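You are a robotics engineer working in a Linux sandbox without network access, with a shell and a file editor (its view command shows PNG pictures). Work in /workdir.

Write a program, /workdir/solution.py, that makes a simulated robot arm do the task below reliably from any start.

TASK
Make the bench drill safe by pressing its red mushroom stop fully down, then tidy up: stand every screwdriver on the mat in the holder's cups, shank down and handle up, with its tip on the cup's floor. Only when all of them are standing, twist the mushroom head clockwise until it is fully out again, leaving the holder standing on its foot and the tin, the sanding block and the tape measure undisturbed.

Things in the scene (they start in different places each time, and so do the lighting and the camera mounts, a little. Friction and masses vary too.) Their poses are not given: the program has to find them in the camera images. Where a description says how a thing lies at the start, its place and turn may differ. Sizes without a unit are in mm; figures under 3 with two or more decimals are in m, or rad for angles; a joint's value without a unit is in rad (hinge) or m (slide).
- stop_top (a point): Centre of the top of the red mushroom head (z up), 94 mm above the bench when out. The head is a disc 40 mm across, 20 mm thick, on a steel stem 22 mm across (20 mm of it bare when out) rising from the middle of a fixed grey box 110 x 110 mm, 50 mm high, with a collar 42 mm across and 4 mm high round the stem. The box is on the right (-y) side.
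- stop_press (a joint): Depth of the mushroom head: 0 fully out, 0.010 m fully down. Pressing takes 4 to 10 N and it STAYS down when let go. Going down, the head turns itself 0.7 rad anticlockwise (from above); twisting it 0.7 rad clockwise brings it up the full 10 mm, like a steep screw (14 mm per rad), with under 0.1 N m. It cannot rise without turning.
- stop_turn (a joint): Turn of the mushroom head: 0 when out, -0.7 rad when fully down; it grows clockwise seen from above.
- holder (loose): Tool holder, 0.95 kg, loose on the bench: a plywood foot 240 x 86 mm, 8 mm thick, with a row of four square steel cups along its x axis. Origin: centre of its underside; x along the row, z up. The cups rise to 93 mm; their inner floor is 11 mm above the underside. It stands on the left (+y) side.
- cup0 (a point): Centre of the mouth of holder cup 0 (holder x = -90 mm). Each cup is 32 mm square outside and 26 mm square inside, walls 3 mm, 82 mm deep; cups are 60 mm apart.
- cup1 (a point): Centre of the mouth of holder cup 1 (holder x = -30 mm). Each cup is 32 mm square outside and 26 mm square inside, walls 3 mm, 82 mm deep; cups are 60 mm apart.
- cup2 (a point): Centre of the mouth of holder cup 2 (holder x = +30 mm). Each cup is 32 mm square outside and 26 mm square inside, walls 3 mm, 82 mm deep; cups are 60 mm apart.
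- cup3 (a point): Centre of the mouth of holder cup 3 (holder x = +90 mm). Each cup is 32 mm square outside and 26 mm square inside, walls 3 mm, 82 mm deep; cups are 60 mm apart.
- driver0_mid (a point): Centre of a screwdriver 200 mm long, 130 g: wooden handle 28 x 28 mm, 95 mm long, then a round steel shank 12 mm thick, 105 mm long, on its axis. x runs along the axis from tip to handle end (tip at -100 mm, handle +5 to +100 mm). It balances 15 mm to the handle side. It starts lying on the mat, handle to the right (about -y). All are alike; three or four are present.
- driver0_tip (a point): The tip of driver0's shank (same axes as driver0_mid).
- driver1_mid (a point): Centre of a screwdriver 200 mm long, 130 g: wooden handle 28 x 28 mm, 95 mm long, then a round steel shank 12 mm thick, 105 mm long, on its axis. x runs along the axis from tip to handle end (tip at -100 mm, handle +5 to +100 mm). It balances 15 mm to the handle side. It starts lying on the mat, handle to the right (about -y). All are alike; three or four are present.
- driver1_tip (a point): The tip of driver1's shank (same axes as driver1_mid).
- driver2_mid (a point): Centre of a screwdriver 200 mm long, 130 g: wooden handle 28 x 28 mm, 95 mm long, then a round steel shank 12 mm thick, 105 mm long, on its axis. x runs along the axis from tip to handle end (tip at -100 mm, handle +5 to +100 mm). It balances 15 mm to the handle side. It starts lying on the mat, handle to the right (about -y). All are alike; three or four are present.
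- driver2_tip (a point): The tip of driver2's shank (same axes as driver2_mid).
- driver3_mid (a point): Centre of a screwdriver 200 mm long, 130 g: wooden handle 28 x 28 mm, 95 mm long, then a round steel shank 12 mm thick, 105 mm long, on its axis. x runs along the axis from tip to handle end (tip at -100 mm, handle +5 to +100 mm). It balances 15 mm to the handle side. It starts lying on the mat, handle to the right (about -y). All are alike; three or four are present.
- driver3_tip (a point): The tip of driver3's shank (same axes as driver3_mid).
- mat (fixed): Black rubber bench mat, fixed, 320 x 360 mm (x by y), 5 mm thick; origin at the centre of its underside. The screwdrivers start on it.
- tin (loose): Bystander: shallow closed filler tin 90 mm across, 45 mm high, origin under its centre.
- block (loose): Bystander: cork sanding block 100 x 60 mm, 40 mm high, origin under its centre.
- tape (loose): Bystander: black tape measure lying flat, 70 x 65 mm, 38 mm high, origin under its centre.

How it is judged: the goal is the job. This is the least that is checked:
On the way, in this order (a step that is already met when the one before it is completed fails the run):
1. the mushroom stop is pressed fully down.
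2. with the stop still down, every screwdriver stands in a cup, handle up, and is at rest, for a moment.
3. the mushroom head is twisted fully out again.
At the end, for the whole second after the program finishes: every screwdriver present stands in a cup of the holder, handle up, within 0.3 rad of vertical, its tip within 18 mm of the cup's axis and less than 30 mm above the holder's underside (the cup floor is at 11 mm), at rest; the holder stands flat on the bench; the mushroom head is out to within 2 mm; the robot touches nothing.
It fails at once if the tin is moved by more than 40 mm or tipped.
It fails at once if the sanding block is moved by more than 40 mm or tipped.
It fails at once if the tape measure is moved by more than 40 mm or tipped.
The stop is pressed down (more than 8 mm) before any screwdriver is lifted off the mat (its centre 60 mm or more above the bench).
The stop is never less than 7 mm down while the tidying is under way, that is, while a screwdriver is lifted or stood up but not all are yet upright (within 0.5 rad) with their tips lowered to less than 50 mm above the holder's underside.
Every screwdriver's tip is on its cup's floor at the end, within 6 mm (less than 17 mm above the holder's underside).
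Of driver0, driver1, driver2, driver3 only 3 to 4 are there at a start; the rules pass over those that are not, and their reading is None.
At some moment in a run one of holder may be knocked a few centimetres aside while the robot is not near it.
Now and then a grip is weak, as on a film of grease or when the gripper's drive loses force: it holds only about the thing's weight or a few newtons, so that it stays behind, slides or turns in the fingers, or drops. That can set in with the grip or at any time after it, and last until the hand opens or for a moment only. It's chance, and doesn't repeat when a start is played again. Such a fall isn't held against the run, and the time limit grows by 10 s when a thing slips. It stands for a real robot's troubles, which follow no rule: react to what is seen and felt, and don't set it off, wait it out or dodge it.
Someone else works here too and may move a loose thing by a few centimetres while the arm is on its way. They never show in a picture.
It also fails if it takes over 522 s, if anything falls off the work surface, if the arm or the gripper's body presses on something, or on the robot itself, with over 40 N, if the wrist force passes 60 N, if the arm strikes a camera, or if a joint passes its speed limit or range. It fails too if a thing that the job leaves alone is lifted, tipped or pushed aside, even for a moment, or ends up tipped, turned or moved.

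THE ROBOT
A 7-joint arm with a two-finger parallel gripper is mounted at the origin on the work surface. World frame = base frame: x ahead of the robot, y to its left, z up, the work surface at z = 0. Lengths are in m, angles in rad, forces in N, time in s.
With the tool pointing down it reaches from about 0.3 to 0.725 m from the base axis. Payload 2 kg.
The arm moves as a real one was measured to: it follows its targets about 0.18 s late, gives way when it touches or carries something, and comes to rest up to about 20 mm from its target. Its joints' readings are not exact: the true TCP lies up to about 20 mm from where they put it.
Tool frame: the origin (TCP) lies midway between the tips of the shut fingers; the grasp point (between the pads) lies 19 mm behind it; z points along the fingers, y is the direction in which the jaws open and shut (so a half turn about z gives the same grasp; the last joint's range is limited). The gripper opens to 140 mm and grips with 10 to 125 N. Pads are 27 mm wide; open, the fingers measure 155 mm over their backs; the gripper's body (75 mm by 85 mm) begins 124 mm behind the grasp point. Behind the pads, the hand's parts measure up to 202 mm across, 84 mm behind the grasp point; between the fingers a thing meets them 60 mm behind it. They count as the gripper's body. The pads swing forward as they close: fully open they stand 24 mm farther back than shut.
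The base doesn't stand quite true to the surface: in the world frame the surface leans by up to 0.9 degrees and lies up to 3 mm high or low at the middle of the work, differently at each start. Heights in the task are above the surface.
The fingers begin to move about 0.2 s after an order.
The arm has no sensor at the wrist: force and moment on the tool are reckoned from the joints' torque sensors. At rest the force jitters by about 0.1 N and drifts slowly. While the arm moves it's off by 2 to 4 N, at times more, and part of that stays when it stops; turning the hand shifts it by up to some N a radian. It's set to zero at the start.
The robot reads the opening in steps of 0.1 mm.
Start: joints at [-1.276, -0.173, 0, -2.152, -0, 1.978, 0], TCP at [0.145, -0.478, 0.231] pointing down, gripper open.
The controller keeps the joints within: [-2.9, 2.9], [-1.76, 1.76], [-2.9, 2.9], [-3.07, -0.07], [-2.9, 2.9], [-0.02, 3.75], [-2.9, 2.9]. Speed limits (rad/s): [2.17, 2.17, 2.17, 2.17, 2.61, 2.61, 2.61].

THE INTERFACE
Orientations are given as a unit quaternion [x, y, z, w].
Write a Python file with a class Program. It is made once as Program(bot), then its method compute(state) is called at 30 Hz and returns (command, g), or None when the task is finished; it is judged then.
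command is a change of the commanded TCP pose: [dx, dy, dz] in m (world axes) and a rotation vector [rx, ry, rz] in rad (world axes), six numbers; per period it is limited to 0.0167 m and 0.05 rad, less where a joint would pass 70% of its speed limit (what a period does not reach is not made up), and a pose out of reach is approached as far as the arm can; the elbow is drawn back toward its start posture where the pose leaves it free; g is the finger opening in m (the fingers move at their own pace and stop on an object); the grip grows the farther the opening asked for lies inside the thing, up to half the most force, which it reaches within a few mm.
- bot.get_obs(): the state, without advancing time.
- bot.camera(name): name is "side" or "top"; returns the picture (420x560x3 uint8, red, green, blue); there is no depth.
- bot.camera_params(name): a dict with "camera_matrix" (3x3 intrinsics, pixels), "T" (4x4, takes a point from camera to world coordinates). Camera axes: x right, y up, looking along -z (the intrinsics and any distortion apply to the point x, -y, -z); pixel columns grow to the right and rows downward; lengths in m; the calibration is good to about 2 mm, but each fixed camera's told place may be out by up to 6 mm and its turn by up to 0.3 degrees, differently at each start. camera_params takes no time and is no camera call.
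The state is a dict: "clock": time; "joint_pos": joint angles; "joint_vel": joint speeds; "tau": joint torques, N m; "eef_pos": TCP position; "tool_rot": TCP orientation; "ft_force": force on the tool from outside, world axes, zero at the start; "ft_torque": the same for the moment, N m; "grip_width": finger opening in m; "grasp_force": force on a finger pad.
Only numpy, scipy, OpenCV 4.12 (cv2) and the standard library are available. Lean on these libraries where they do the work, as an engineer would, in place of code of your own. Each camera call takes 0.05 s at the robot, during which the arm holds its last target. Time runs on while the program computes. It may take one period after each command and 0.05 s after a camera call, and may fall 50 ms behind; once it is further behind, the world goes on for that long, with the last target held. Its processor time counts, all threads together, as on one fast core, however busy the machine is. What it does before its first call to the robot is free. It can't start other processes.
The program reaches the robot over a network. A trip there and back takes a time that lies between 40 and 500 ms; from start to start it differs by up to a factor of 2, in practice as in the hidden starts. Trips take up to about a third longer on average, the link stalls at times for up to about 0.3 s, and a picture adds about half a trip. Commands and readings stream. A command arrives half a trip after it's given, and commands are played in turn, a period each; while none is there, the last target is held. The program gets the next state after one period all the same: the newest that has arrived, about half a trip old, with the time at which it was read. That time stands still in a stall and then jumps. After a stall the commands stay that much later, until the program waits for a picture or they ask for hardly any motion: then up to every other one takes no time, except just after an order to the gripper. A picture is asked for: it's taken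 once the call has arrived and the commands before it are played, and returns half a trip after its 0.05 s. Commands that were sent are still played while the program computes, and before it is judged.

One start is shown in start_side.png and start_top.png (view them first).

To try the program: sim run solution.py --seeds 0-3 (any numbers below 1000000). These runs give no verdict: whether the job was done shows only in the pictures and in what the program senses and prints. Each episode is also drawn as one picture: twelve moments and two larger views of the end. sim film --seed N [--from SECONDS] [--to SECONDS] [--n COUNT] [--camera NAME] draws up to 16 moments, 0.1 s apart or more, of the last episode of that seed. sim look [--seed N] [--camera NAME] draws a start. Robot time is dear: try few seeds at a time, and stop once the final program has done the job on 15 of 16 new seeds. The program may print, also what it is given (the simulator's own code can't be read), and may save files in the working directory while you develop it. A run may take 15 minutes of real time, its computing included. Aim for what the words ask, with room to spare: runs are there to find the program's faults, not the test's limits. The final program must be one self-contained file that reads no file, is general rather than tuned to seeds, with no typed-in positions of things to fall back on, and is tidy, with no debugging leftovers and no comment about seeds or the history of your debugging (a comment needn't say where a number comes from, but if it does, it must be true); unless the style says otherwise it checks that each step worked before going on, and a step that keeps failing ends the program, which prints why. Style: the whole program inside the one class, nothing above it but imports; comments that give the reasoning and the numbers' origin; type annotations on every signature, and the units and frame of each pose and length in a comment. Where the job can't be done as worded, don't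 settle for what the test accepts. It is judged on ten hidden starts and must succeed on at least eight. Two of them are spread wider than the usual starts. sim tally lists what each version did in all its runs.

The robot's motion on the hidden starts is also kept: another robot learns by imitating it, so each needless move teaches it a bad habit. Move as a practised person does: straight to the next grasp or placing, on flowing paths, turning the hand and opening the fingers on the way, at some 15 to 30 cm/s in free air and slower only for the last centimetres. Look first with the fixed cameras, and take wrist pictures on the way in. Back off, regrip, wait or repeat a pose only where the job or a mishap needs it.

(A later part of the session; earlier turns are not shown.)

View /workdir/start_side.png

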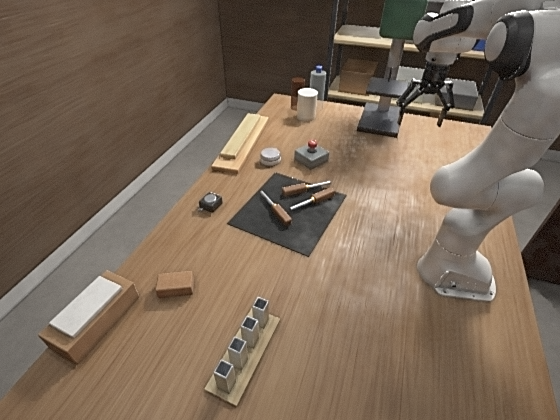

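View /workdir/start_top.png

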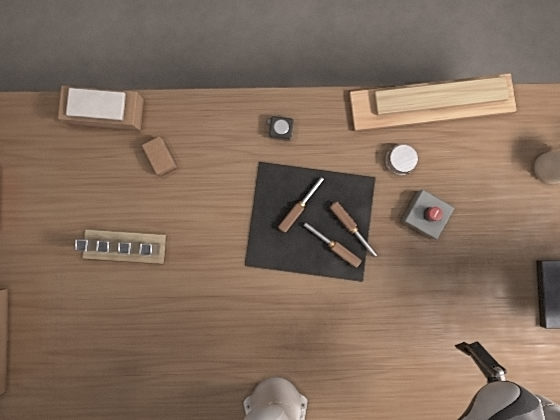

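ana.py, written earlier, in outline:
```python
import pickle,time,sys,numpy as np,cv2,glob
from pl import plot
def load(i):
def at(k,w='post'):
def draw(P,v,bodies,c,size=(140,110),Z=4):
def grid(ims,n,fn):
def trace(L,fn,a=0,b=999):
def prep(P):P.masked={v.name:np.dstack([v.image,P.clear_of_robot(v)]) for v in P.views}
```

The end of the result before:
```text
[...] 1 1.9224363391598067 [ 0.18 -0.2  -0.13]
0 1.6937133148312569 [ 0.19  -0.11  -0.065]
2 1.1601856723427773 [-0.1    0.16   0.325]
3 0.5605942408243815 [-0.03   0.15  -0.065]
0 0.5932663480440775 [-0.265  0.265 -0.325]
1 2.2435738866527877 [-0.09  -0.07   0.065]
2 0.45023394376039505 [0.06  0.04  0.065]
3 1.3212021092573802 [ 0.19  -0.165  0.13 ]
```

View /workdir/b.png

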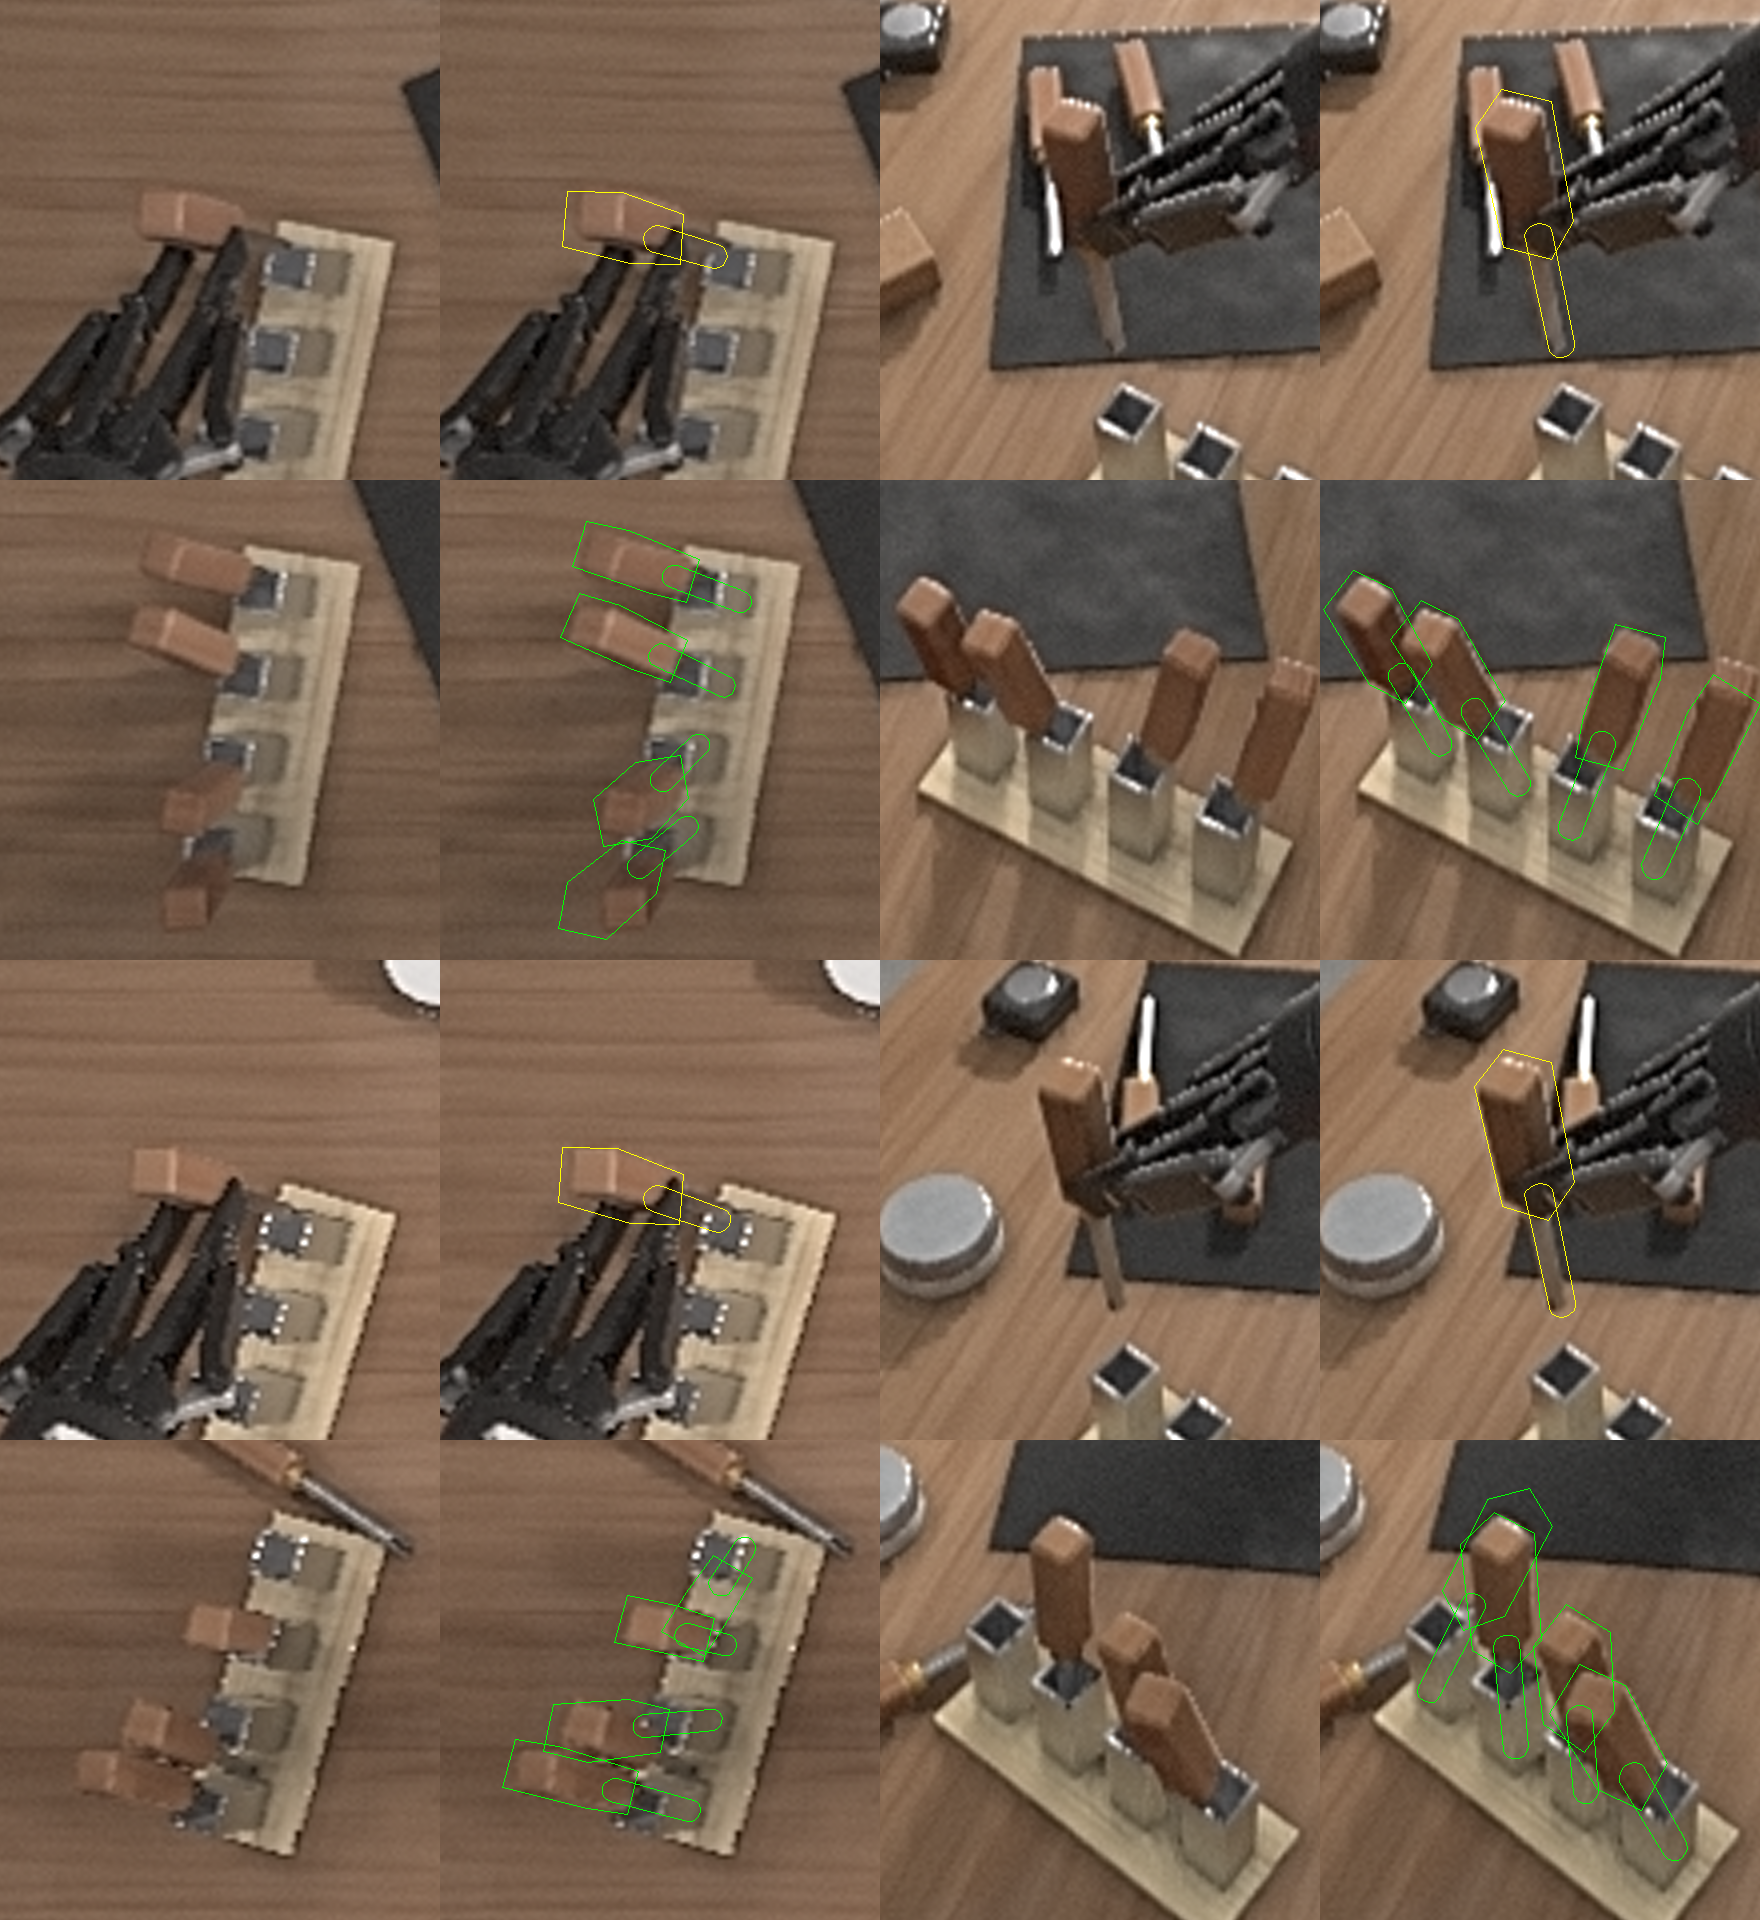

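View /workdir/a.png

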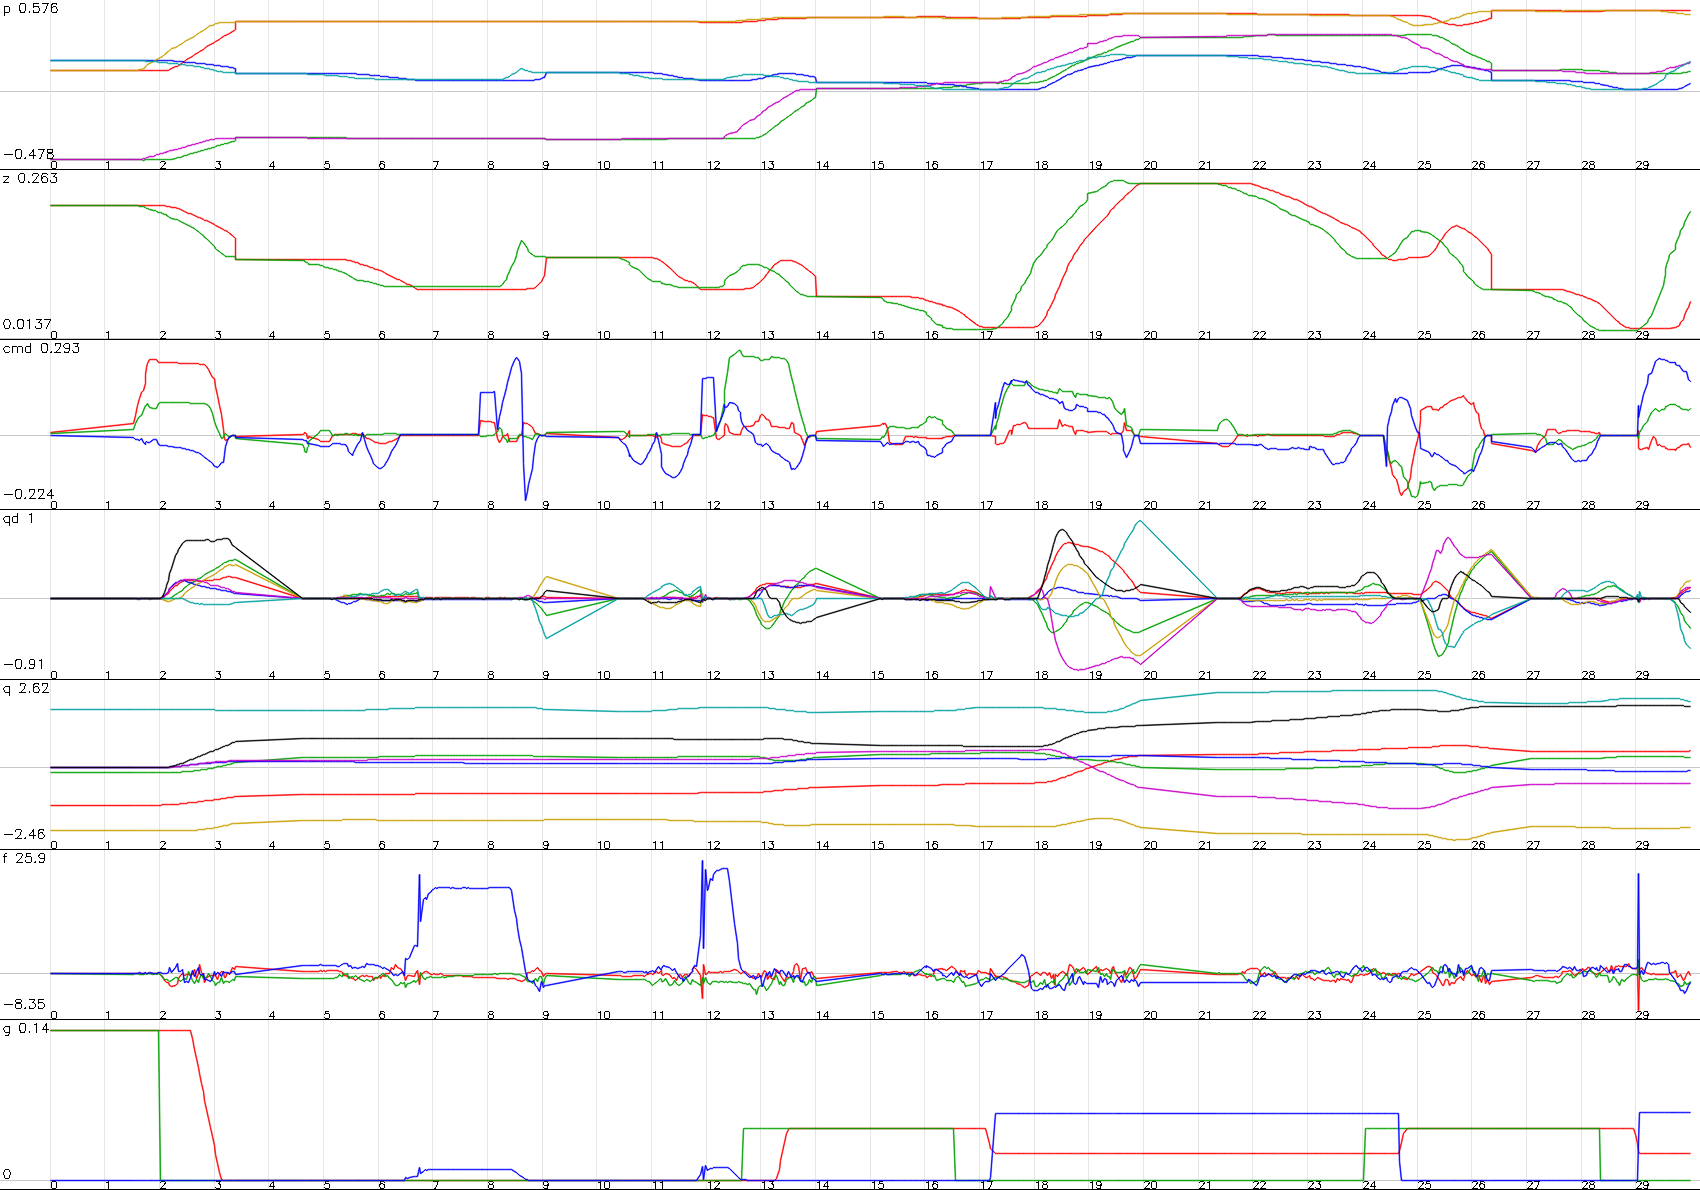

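```bash
cd /workdir; sim film --seed 2 --from 22.4 --to 25.4 --n 16 --camera side; export OMP_NUM_THREADS=1; python3 -c "
from ana import *
L,K=load(2);P=at(K[4]);H=np.linalg.inv(P.pose('holder'));G=P.in_hand(P.held)
for l in [l for l in L if 22<l[0]['clock']<25][::3]:print(round(l[0]['clock'],2),P.place(H@l[2]@G,P.TIP)*1e3,(H@l[2])[:3,3],l[0]['ft_force'].round(1),l[0]['grip_width'])
log,pics=pickle.load(open('data/probe3.pkl','rb'))
for l in [l for l in log if 16.3<l[0]['clock']<18.2][::4]:print(round(l[0]['clock'],2),l[0]['eef_pos']-[.527,.325,0])
"
```

```text
picture: /workdir/pics/part_0_2.png
22.06 [-92.126   6.555 136.837] [-0.1    0.006  0.252] [ 1.2 -1.8 -2.7] 0.024839999999999997
22.12 [-89.074   4.589 135.007] [-0.097  0.004  0.25 ] [ 0.7  0.2 -1. ] 0.024839999999999997
22.25 [-84.402   1.96  130.723] [-0.092  0.001  0.246] [-0.4  1.2 -0.5] 0.024839999999999997
22.36 [-83.864   1.766 127.441] [-0.091  0.001  0.242] [-0.3  0.7 -0.7] 0.024839999999999997
22.45 [-84.487   2.204 124.596] [-0.092  0.002  0.239] [-0.7 -1.1 -0.8] 0.024839999999999997
22.52 [-85.04    2.635 122.151] [-0.092  0.002  0.237] [-0.9 -1.  -1.5] 0.024839999999999997
22.64 [-85.396   3.076 118.207] [-0.093  0.002  0.233] [-0.9 -1.4 -1.4] 0.024839999999999997
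22.72 [-85.319   3.12  115.616] [-0.093  0.003  0.23 ] [-0.6 -1.1 -0.5] 0.024839999999999997
22.83 [-85.124   3.005 111.11 ] [-0.092  0.002  0.226] [-1.4 -0.2 -0.5] 0.024839999999999997
22.97 [-84.862   3.034 105.075] [-0.092  0.002  0.22 ] [-0.9  0.4 -0.3] 0.024839999999999997
23.02 [-84.674   3.107 102.393] [-0.092  0.003  0.217] [-0.5  0.5  0.2] 0.024839999999999997
23.12 [-84.539   3.105  97.994] [-0.092  0.002  0.213] [-1.5 -0.3  0.6] 0.024839999999999997
23.26 [-84.317   3.149  91.898] [-0.092  0.003  0.207] [-1.4  0.7  0.4] 0.024839999999999997
23.34 [-84.095   3.215  88.022] [-0.091  0.003  0.203] [-1.5  1.  -0.3] 0.024839999999999997
23.46 [-83.818   3.282  82.687] [-0.091  0.003  0.197] [-1.6 -0.4  0.3] 0.024839999999999997
23.54 [-83.636   3.318  78.858] [-0.091  0.003  0.194] [-1.2 -0.2  0.5] 0.024839999999999997
23.66 [-83.329   3.406  73.611] [-0.091  0.003  0.188] [-1.3  0.3 -0.9] 0.024839999999999997
23.74 [-83.198   3.414  69.994] [-0.091  0.003  0.185] [-1.3 -0.1 -0.3] 0.024839999999999997
23.86 [-83.034   3.436  64.619] [-0.09   0.003  0.179] [-0.2 -0.3  1.7] 0.024839999999999997
23.96 [-82.924   3.472  59.233] [-0.09   0.003  0.174] [-0.3  1.1  1.2] 0.024839999999999997
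24.02 [-82.872   3.503  54.651] [-0.09   0.003  0.169] [-0.4  1.8  0.6] 0.024839999999999997
24.17 [-82.36    3.659  41.92 ] [-0.089  0.003  0.157] [0.5 0.8 0.1] 0.024839999999999997
24.24 [-81.67    4.055  34.045] [-0.089  0.004  0.149] [ 0.8  1.2 -0.1] 0.024839999999999997
24.36 [-80.112   5.278  22.397] [-0.087  0.005  0.137] [-0.1 -1.  -1.1] 0.024839999999999997
24.47 [-78.804   6.464  14.925] [-0.087  0.005  0.13 ] [ 0.  -0.1 -1.5] 0.024839999999999997
24.52 [-78.493   6.699  12.969] [-0.086  0.006  0.128] [-0.5 -0.4 -1.9] 0.024839999999999997
24.63 [-78.745   6.265  12.545] [-0.087  0.005  0.127] [-0.2 -0.7 -0.5] 0.024839999999999997
24.72 [-79.39    5.353  13.474] [-0.087  0.004  0.128] [-0.7 -1.3  0.2] 0.034776
24.85 [-81.134   2.794  16.117] [-0.088  0.002  0.131] [-1.  -1.2  0.8] 0.048024
24.93 [-81.554   2.212  16.722] [-0.089  0.002  0.132] [-0.6 -1.7  0.9] 0.048024
16.35 [ 0.093 -0.325  0.076]
16.51 [ 0.093 -0.325  0.076]
16.65 [ 0.093 -0.325  0.076]
16.73 [ 0.093 -0.325  0.076]
16.87 [ 0.093 -0.325  0.076]
17.05 [ 0.092 -0.322  0.076]
17.18 [ 0.083 -0.311  0.077]
17.32 [ 0.07  -0.294  0.08 ]
17.43 [ 0.054 -0.275  0.085]
17.58 [ 0.028 -0.248  0.094]
17.68 [ 0.009 -0.23   0.1  ]
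17.77 [-0.008 -0.217  0.104]
17.96 [-0.043 -0.189  0.112]
18.12 [-0.066 -0.173  0.117]
```

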